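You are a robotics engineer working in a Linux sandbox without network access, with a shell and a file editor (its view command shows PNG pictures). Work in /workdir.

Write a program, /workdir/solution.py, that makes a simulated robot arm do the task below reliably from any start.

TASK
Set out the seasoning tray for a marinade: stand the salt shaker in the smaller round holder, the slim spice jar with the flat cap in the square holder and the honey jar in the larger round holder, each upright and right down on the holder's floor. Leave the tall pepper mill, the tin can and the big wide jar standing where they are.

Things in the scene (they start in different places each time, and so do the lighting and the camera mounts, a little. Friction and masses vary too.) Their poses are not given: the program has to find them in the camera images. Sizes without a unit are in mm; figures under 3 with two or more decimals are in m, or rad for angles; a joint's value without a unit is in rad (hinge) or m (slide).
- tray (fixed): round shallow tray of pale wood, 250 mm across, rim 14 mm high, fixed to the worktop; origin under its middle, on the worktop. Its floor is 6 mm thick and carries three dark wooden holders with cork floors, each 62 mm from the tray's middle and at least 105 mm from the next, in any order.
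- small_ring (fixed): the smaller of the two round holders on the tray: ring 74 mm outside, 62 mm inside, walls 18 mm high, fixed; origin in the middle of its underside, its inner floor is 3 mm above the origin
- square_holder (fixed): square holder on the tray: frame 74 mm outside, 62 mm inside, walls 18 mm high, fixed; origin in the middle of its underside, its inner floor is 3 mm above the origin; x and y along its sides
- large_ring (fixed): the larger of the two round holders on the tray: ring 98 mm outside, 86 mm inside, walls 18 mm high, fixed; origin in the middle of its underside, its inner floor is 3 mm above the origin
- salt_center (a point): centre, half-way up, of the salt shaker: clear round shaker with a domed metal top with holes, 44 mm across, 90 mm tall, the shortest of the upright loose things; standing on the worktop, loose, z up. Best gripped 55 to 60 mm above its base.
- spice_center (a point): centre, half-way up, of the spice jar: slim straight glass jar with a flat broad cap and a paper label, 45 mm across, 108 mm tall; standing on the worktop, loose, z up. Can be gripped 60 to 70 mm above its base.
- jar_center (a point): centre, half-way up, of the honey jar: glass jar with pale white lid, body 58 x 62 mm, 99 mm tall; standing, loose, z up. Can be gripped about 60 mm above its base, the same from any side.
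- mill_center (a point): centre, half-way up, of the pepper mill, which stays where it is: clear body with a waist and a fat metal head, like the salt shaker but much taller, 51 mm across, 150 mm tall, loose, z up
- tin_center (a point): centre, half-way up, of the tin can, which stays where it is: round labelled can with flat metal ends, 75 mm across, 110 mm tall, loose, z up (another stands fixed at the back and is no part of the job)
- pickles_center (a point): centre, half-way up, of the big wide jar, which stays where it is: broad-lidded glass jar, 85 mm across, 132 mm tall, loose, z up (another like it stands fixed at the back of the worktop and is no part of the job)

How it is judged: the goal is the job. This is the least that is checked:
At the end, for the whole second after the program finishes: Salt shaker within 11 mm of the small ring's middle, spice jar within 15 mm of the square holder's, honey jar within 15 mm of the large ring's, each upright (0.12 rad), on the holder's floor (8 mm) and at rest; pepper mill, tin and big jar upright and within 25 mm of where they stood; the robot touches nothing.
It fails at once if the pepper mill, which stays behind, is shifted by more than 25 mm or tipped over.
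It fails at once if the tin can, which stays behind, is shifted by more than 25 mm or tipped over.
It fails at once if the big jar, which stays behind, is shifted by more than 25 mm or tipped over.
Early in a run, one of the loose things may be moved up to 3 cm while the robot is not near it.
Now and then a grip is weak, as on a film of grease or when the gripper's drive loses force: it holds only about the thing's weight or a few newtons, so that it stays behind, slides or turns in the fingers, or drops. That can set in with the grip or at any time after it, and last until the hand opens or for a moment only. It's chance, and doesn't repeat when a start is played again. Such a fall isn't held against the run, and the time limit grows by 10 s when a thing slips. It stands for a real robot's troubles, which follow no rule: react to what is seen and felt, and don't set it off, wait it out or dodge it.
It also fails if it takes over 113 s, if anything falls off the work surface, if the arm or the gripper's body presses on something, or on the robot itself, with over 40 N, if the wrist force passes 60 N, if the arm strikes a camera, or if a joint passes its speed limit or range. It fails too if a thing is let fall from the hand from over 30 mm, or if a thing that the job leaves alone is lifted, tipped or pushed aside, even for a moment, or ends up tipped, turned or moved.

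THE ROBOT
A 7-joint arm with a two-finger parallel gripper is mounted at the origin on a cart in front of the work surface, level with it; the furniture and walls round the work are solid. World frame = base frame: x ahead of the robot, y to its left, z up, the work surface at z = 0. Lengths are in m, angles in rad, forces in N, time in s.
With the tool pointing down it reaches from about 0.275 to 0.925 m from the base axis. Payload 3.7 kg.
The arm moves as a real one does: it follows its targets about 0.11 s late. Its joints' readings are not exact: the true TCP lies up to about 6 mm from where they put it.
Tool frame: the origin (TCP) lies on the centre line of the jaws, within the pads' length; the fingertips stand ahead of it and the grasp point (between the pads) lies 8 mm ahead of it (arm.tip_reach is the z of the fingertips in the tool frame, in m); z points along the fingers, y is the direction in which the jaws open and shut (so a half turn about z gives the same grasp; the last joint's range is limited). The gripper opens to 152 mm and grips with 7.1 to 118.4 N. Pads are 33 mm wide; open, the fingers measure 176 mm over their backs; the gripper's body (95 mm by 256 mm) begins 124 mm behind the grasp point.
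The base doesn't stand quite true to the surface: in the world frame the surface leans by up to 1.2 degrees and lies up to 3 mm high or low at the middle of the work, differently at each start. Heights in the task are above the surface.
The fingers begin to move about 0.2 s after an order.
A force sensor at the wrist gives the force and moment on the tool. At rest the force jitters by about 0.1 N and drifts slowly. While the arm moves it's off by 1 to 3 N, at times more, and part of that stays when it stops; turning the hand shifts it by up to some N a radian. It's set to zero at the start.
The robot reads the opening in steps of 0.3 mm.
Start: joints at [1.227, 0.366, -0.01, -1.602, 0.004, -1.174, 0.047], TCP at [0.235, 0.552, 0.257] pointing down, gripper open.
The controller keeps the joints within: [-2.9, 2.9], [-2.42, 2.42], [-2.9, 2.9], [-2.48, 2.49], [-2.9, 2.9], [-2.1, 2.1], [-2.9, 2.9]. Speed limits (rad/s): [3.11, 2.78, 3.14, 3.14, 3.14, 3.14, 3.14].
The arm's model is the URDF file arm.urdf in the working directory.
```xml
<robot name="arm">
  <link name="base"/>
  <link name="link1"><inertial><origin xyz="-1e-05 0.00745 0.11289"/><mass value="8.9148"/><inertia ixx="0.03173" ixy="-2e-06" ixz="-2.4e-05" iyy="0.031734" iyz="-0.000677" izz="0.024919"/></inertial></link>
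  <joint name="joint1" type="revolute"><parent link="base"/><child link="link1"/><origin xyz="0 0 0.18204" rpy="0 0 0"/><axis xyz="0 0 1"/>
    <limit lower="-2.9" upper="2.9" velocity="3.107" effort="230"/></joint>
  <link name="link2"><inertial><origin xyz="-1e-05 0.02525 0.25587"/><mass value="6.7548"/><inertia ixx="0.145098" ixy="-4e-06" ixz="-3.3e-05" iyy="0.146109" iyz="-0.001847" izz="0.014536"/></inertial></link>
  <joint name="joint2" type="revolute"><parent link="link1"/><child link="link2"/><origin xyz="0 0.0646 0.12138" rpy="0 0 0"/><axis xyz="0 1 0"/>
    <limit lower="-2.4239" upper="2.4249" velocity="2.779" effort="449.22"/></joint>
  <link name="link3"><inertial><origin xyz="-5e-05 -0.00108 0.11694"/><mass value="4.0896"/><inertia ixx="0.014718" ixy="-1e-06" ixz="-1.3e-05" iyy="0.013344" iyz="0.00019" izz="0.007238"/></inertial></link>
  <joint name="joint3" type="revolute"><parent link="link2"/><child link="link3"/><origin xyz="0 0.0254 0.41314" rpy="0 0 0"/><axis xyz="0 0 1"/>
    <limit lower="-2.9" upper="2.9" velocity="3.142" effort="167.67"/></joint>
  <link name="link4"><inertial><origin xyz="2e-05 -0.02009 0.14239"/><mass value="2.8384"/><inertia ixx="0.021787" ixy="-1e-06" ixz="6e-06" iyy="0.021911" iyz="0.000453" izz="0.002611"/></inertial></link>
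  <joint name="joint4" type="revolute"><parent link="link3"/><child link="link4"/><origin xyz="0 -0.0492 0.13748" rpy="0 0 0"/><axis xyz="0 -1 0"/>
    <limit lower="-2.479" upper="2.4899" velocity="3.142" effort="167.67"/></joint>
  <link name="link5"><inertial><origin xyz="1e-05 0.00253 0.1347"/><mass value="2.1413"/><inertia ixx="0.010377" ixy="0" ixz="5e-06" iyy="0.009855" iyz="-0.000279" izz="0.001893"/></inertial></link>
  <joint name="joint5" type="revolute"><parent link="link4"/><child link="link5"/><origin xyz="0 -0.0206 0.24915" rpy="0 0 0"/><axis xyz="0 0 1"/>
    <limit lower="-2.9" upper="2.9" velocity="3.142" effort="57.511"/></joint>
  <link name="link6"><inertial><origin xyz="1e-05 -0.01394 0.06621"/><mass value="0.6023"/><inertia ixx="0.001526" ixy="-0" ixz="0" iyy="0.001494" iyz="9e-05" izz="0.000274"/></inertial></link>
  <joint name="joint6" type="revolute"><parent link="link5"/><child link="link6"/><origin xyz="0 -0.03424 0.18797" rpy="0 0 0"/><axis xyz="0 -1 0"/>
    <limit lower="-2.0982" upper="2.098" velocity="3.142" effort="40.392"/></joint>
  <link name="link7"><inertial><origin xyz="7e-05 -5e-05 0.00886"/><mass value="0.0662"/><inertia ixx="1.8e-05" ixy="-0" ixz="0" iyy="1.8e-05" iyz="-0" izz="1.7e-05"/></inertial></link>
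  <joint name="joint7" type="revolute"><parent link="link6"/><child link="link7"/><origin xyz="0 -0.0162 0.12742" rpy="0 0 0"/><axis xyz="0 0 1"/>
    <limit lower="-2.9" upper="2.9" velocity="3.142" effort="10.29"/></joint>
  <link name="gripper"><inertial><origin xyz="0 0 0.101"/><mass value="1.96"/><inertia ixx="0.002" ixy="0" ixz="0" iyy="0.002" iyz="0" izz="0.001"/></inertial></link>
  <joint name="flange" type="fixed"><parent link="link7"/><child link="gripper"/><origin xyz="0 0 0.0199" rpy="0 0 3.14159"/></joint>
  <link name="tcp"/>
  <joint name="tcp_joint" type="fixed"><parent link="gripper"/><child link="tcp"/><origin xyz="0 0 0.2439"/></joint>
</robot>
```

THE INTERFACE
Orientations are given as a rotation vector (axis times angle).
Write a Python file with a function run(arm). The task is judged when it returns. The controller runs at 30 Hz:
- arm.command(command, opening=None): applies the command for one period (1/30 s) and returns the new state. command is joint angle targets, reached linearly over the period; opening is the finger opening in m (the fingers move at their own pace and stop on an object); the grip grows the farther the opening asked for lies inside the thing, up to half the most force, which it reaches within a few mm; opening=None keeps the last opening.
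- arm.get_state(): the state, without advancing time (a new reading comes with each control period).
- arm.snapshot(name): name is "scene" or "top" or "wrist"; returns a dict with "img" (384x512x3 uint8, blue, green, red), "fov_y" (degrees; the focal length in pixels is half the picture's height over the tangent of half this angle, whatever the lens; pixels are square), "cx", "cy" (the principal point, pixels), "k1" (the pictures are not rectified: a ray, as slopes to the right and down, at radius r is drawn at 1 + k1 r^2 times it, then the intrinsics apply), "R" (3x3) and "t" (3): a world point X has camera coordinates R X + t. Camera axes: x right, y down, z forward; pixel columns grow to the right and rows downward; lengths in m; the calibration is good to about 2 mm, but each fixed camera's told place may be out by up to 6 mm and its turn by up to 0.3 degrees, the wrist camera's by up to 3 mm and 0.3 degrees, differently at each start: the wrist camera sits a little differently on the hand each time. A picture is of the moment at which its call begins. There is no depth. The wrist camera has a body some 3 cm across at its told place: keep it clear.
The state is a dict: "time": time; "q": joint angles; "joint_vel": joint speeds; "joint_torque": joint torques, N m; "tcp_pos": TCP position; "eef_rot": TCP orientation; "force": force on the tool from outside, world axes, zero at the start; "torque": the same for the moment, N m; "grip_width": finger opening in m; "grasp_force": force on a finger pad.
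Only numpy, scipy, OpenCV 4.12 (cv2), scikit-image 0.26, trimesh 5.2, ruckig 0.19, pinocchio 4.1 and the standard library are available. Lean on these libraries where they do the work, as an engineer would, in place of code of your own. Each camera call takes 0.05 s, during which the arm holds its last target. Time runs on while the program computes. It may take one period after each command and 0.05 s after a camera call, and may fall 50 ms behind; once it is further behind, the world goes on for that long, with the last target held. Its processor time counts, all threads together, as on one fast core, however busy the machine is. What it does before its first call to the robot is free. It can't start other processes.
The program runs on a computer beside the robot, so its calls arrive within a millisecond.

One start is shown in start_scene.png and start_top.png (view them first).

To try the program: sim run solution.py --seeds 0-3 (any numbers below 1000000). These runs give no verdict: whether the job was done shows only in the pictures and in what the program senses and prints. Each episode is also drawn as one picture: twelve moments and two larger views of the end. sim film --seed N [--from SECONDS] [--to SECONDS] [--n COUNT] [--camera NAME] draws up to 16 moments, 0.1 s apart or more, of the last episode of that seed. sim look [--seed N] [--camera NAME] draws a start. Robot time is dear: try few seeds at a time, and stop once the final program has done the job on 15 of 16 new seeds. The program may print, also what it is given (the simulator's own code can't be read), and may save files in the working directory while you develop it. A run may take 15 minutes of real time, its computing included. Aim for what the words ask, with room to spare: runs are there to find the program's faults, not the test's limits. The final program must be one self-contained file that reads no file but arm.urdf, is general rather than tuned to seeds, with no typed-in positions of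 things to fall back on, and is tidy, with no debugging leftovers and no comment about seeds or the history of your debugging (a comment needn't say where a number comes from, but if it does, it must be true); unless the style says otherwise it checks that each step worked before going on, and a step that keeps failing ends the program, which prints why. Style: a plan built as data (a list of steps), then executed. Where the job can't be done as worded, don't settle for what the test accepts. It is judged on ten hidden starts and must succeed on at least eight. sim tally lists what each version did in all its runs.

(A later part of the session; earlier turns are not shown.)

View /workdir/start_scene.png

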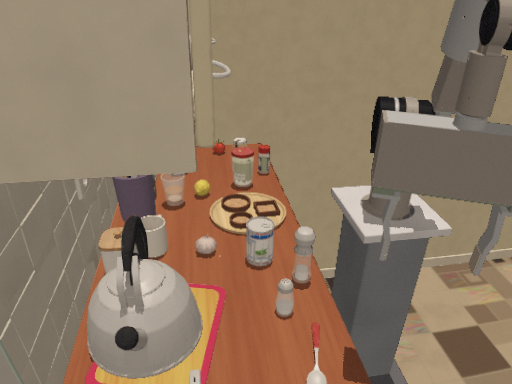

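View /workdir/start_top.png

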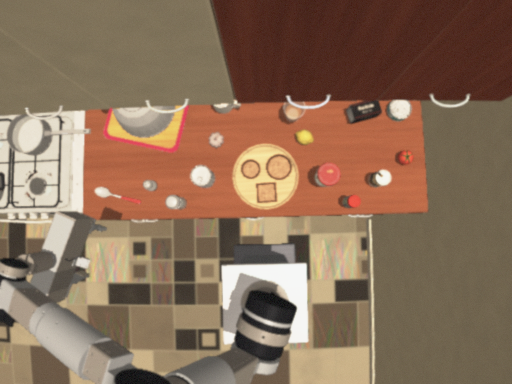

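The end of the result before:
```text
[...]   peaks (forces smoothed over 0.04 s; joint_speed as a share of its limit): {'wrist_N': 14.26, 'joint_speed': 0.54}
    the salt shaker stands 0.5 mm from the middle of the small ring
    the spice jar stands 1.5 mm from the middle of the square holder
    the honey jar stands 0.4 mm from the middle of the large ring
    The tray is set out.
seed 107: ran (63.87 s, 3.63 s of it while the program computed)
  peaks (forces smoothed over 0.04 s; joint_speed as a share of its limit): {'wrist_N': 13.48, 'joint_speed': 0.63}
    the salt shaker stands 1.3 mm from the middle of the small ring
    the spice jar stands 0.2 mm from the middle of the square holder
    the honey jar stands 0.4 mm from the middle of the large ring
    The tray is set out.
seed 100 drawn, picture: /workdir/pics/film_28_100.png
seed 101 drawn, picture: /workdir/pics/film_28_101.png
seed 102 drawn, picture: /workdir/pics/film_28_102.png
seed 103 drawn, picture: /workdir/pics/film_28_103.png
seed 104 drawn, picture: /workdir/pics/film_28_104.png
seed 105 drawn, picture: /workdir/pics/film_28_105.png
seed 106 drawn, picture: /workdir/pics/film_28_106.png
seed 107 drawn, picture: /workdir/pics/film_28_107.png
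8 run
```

```bash
cd /workdir; sim run solution.py --seeds 108-115 | grep -Ev "s  (find|grasp|verify|carry|set down|survey|sight)|printed|drawn"; python3 -c "
import cv2,glob,numpy as np
I=[cv2.putText(cv2.resize(cv2.imread(sorted(glob.glob(f'pics/film_*_{s}.png'))[-1])[675:],None,fx=.8,fy=.8,interpolation=cv2.INTER_AREA),str(s),(5,340),0,1,(0,255,0),2) for s in range(100,116)]
for n,k in (('a',0),('b',8)): cv2.imwrite(f'/tmp/{n}.png',np.vstack([np.hstack(I[i:i+2]) for i in range(k,k+8,2)]))"
```

View /tmp/a.png

View /tmp/b.png

```text
seed 108: ran (63.13 s, 4.02 s of it while the program computed)
  peaks (forces smoothed over 0.04 s; joint_speed as a share of its limit): {'wrist_N': 15.08, 'joint_speed': 0.52}
    the honey jar stands 0.3 mm from the middle of the large ring
    the spice jar stands 0.5 mm from the middle of the square holder
    the salt shaker stands 0.3 mm from the middle of the small ring
    The tray is set out.
seed 109: ran (62.07 s, 3.35 s of it while the program computed)
  peaks (forces smoothed over 0.04 s; joint_speed as a share of its limit): {'wrist_N': 15.22, 'joint_speed': 0.51}
    the spice jar stands 0.9 mm from the middle of the square holder
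    the salt shaker stands 0.9 mm from the middle of the small ring
    the honey jar stands 0.2 mm from the middle of the large ring
    The tray is set out.
seed 110: ran (66.32 s, 3.3 s of it while the program computed)
  peaks (forces smoothed over 0.04 s; joint_speed as a share of its limit): {'wrist_N': 12.82, 'joint_speed': 0.53}
    the salt shaker stands 0.1 mm from the middle of the small ring
    the spice jar stands 1.5 mm from the middle of the square holder
    the honey jar stands 0.3 mm from the middle of the large ring
    The tray is set out.
seed 111: ran (62.8 s, 3.35 s of it while the program computed)
  peaks (forces smoothed over 0.04 s; joint_speed as a share of its limit): {'wrist_N': 14.44, 'joint_speed': 0.47}
    the honey jar stands 0.7 mm from the middle of the large ring
    the salt shaker stands 0.7 mm from the middle of the small ring
    the spice jar stands 1.8 mm from the middle of the square holder
    The tray is set out.
seed 112: ran (67.48 s, 3.49 s of it while the program computed)
  peaks (forces smoothed over 0.04 s; joint_speed as a share of its limit): {'wrist_N': 14.55, 'joint_speed': 0.64}
    the spice jar stands 1.6 mm from the middle of the square holder
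    the salt shaker stands 0.3 mm from the middle of the small ring
    the honey jar stands 0.5 mm from the middle of the large ring
    The tray is set out.
seed 113: ran (67.77 s, 3.18 s of it while the program computed)
  peaks (forces smoothed over 0.04 s; joint_speed as a share of its limit): {'wrist_N': 12.83, 'joint_speed': 0.59}
    the spice jar stands 0.6 mm from the middle of the square holder
     33.6 s  failed: the honey jar slipped
    the honey jar stands 1.2 mm from the middle of the large ring
    the salt shaker stands 0.3 mm from the middle of the small ring
    The tray is set out.
seed 114: ran (71.16 s, 3.91 s of it while the program computed)
  peaks (forces smoothed over 0.04 s; joint_speed as a share of its limit): {'wrist_N': 16.71, 'joint_speed': 0.62}
     19.3 s  failed: the salt shaker slipped
    the salt shaker stands 1.0 mm from the middle of the small ring
    the spice jar stands 0.9 mm from the middle of the square holder
    the honey jar stands 0.5 mm from the middle of the large ring
    The tray is set out.
seed 115: ran (63.01 s, 3.51 s of it while the program computed)
  peaks (forces smoothed over 0.04 s; joint_speed as a share of its limit): {'wrist_N': 15.73, 'joint_speed': 0.52}
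    the honey jar stands 0.5 mm from the middle of the large ring
    the spice jar stands 0.6 mm from the middle of the square holder
    the salt shaker stands 0.3 mm from the middle of the small ring
    The tray is set out.
8 run
```

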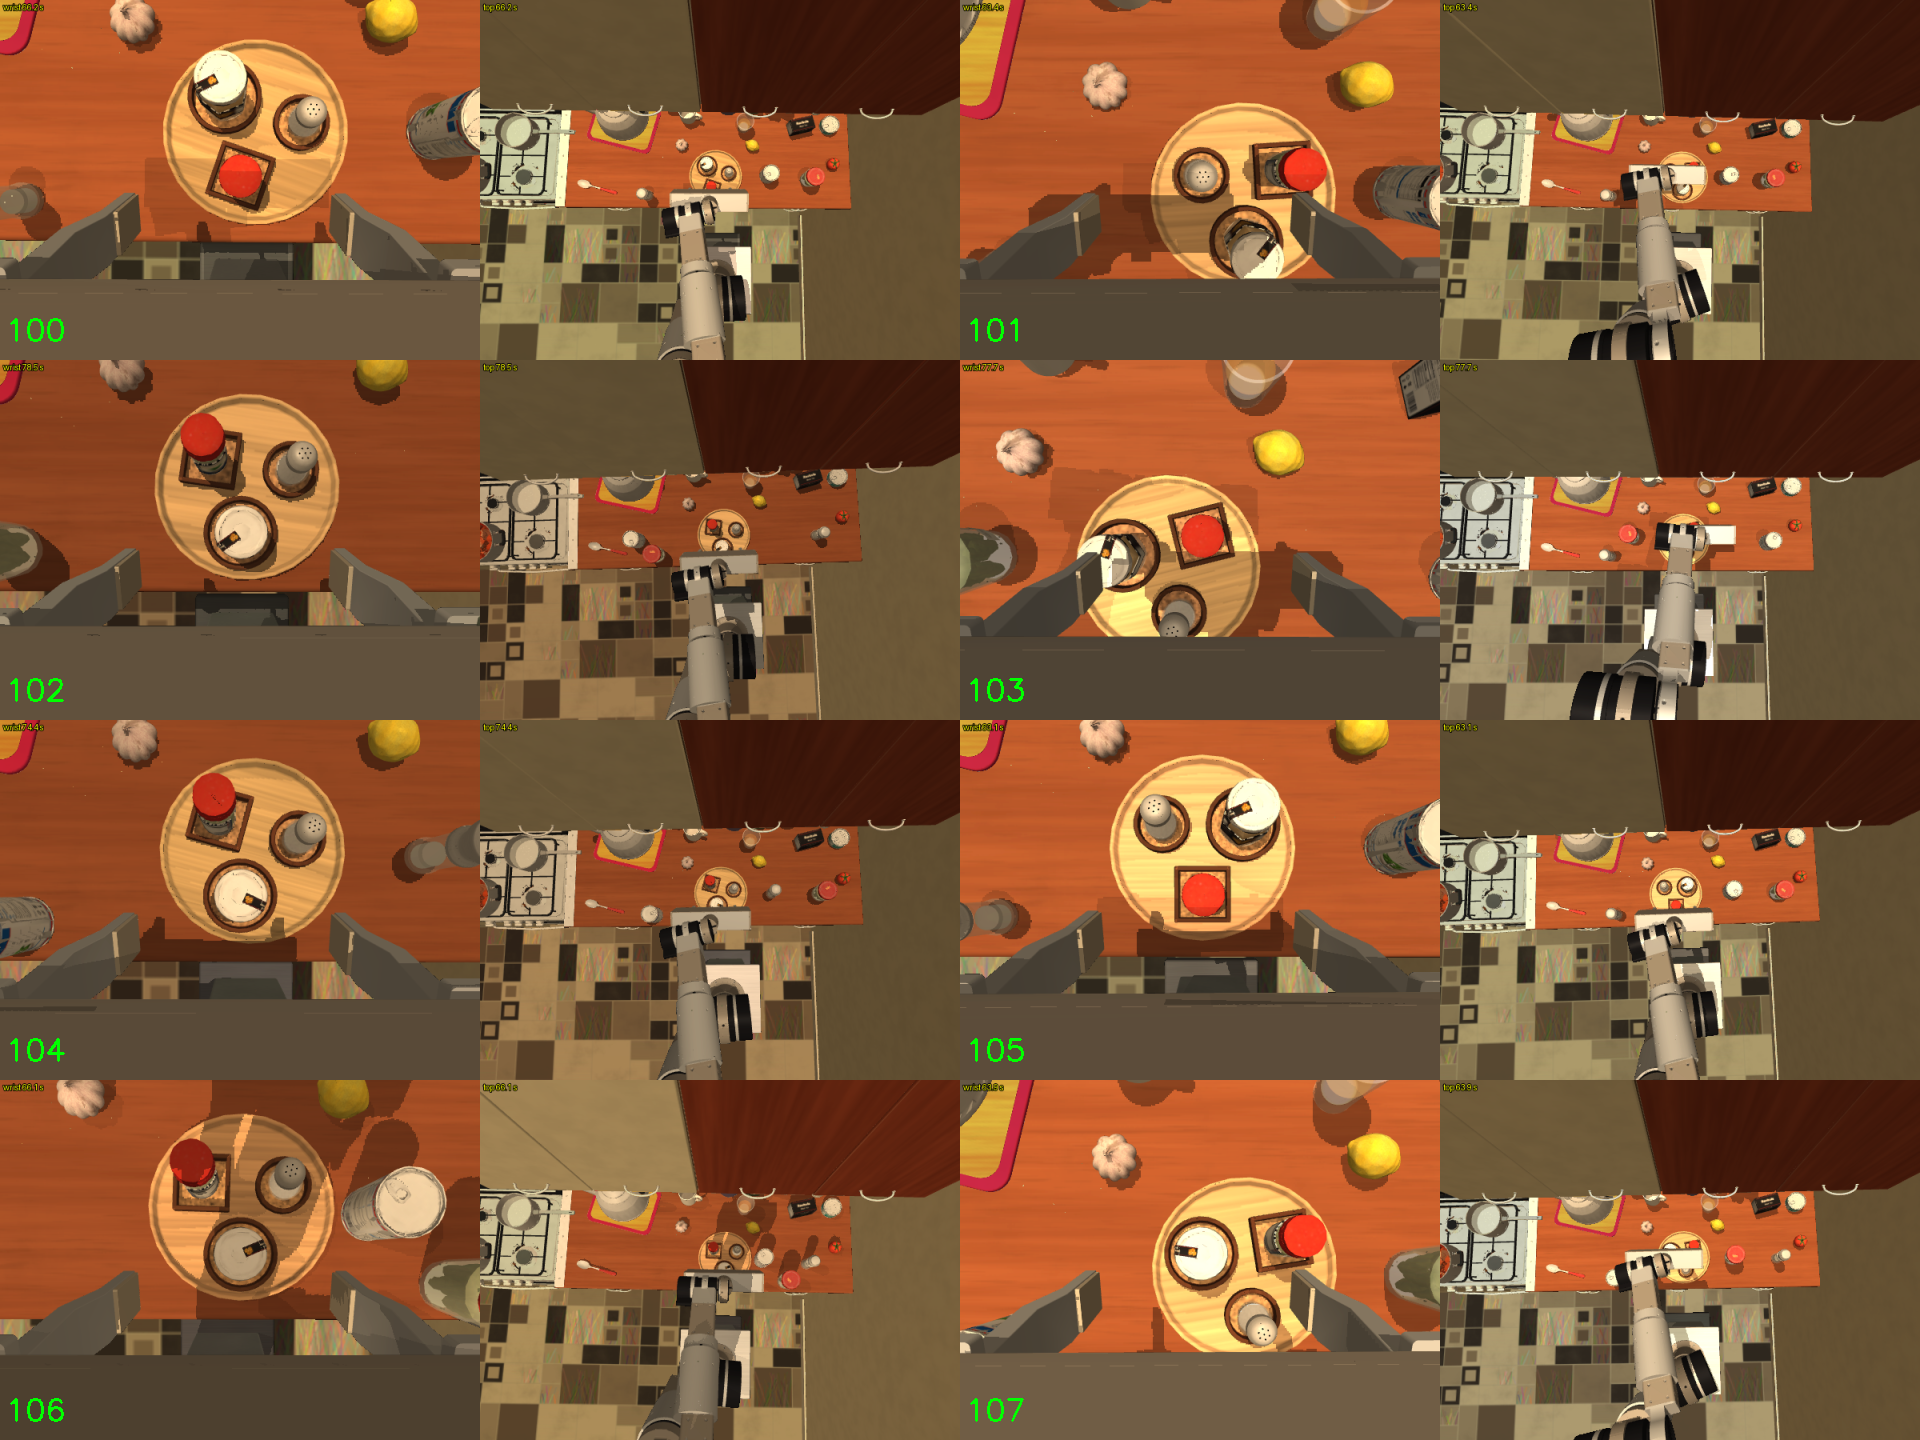

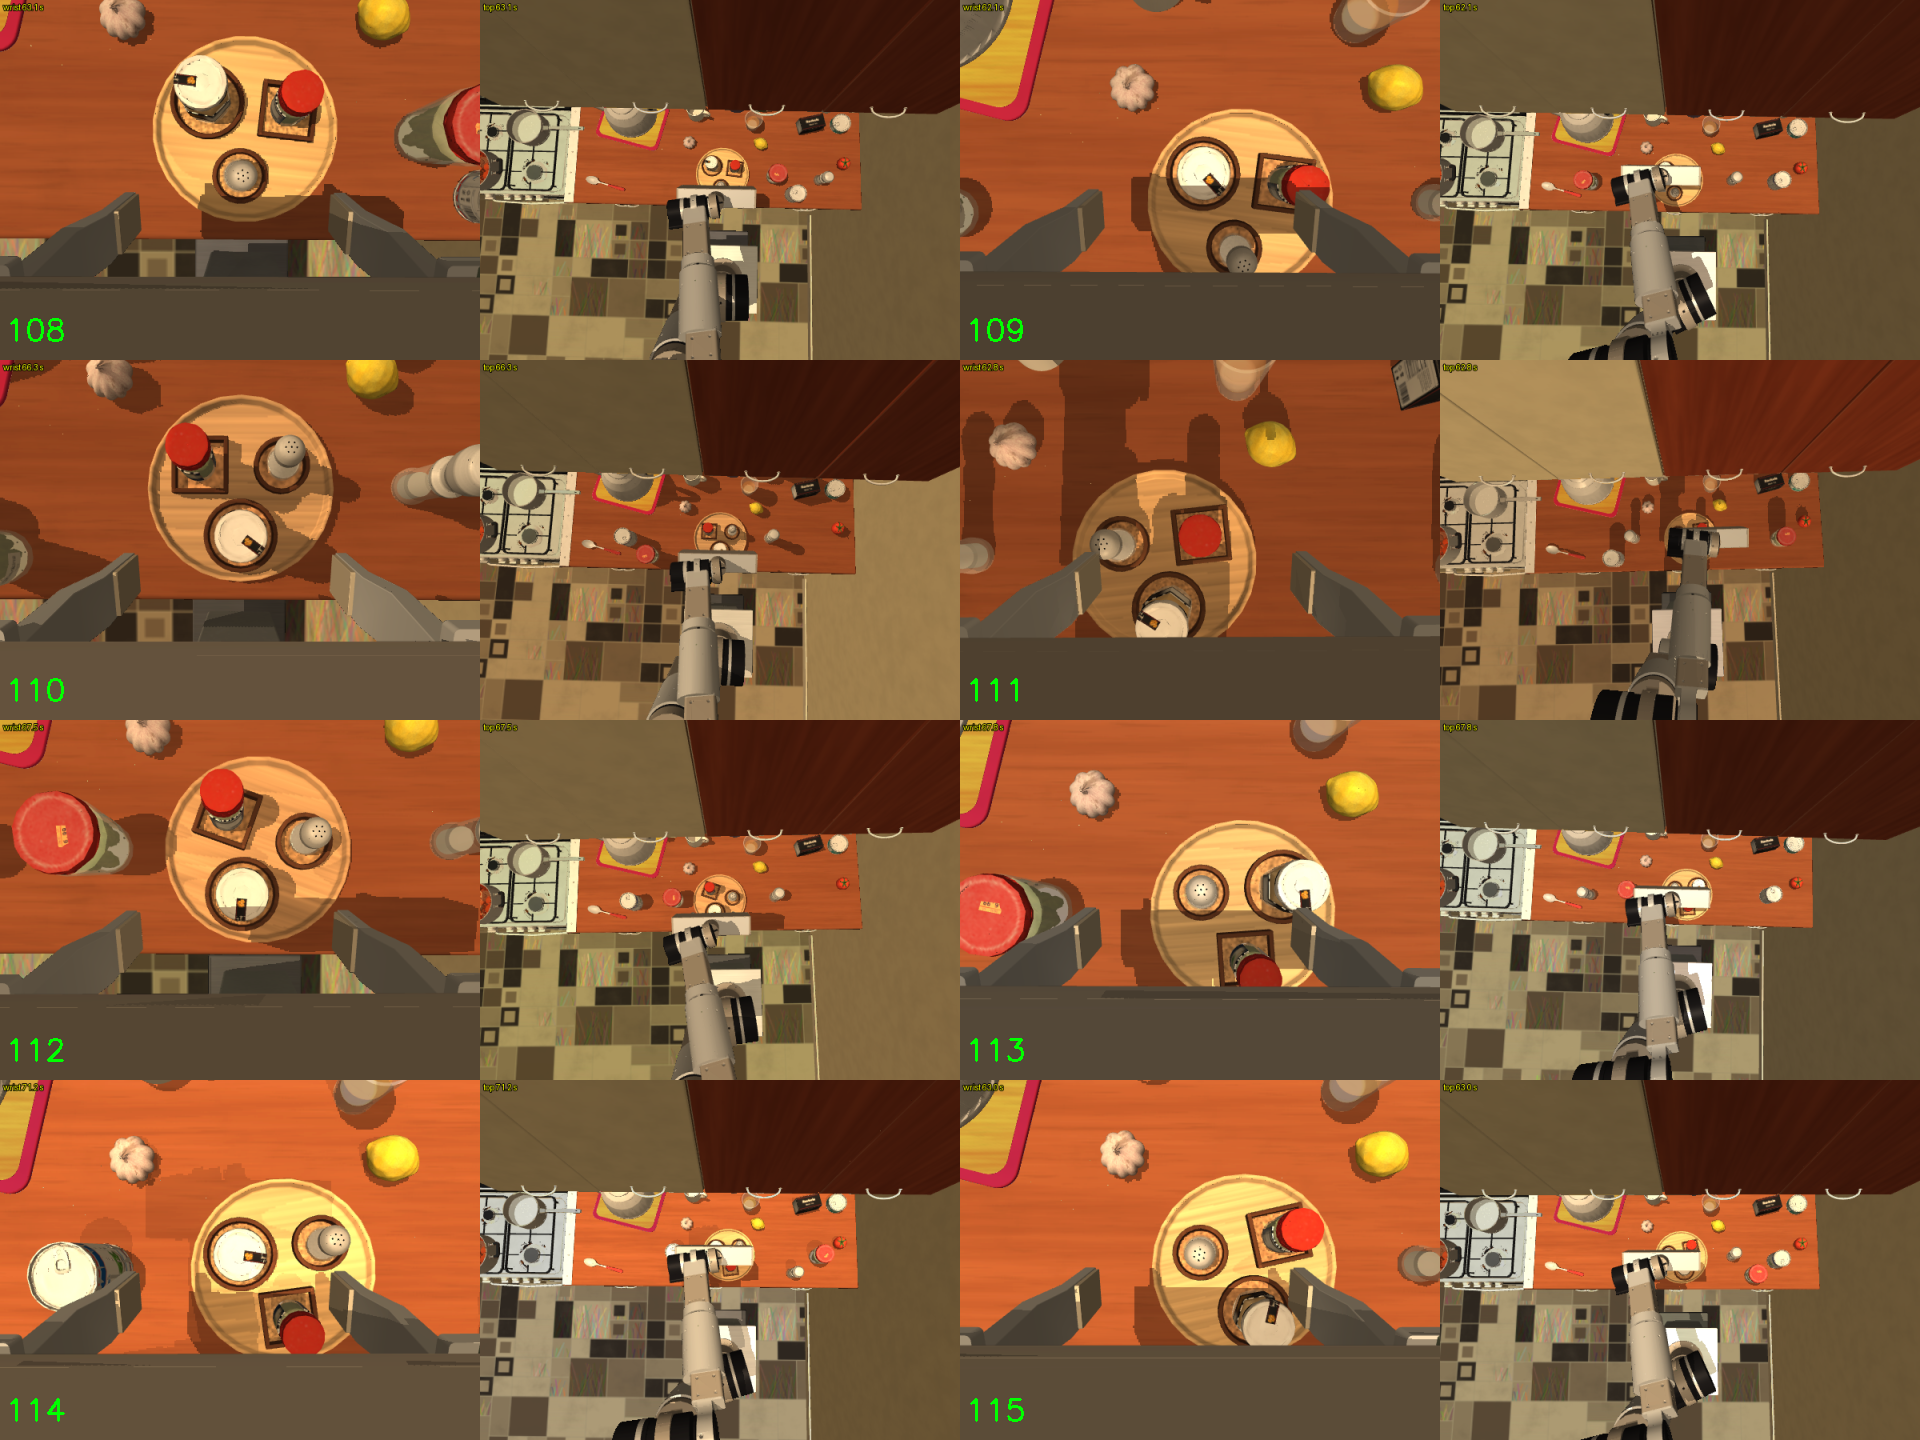

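```bash
cd /workdir; sim film --seed 102 --from 35.2 --to 39.7 --n 8 --camera wrist; sim film --seed 102 --from 59.4 --to 64 --n 8 --camera wrist; python3 -c "
import cv2,glob,os,numpy as np
f=sorted(glob.glob('pics/part*'),key=os.path.getmtime)[-2:]
cv2.imwrite('/tmp/a.png',np.vstack([cv2.imread(x) for x in f]))"; sim tally; grep -niE "seed|debug|open\(" solution.py; grep -n "print(" solution.py; wc -l solution.py
```

View /tmp/a.png

```text
picture: /workdir/pics/part_3_102.png
picture: /workdir/pics/part_4_102.png
version 1, dev/probe.py: 1 runs, on seeds 0; peak wrist force 0 N, highest fall 0 mm, largest shift of a thing to be left alone 0 mm
version 2, dev/survey.py: 2 runs, on seeds 0-1; peak wrist force 3 N, highest fall 0 mm, largest shift of a thing to be left alone 0 mm
version 3, dev/recorded.py: 2 runs, on seeds 2-3; peak wrist force 61 N, highest fall 0 mm, largest shift of a thing to be left alone 0 mm
version 4, dev/recorded.py: 3 runs, on seeds 2-4; peak wrist force 40 N, highest fall 0 mm, largest shift of a thing to be left alone 0 mm
version 5, dev/recorded.py: 6 runs, on seeds 5-10; peak wrist force 14 N, highest fall 12 mm, largest shift of a thing to be left alone 0 mm
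version 6, dev/injected.py: 3 runs, on seeds 11-13; peak wrist force 17 N, highest fall 0 mm, largest shift of a thing to be left alone 0 mm
version 7, dev/injected.py: 3 runs, on seeds 11-13; peak wrist force 18 N, highest fall 15 mm, largest shift of a thing to be left alone 0 mm
version 8, solution.py as it stands: 16 runs, on seeds 100-115; peak wrist force 34 N, highest fall 0 mm, largest shift of a thing to be left alone 0 mm
433:                print(f"the {thing.name} has moved by {1000 * shift:.0f} mm")
772:            print(f"the {thing.name} stands {1000 * miss:.1f} mm from the middle of the {holder.name}")
1008:        print(f"{job.robot.state['time']:5.1f} s  {step}")
1014:            print(f"{job.robot.state['time']:5.1f} s  failed: {reason}")
1018:                print(f"Giving up at '{step}': {trouble}")
1021:                print(f"Giving up after {MAX_TRIES} tries at '{step}': {reason}")
1030:        print("The tray is set out.")
1030 solution.py
```

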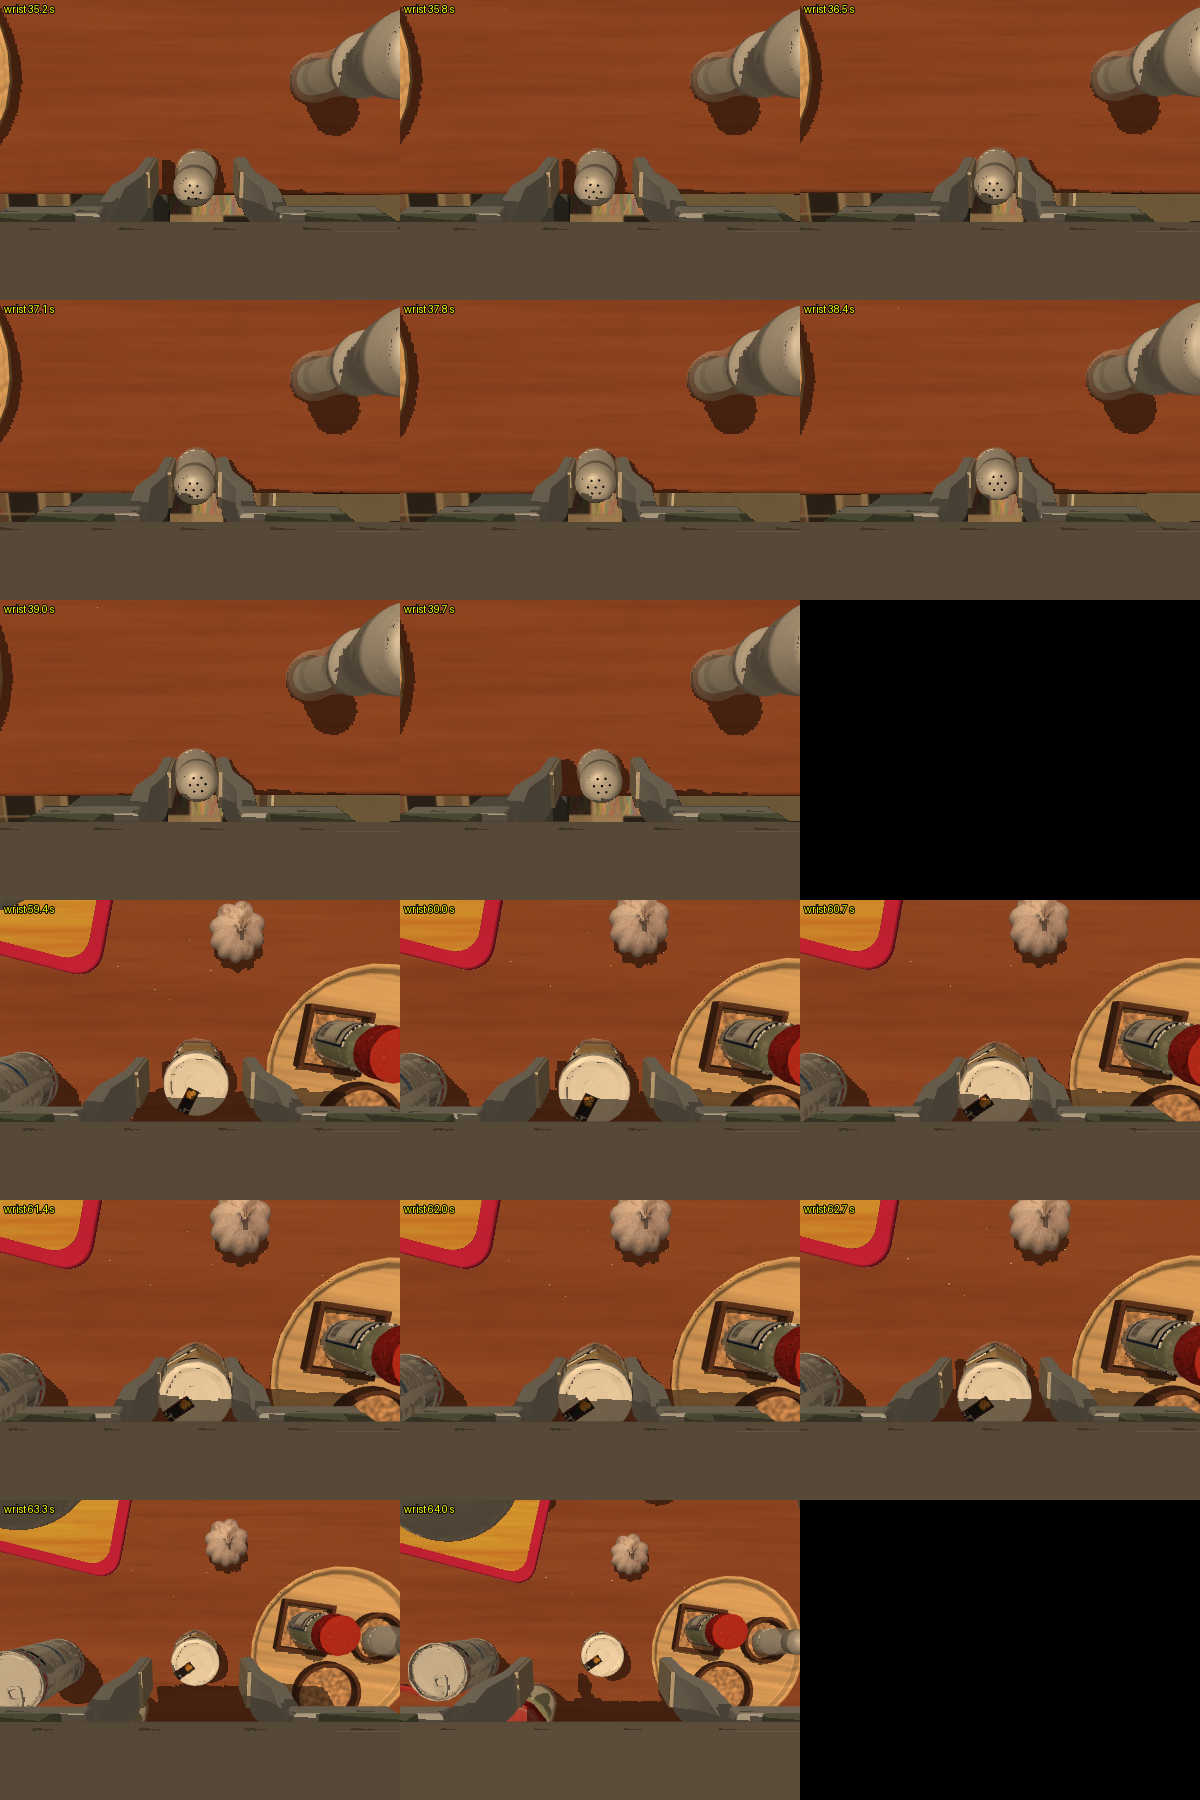

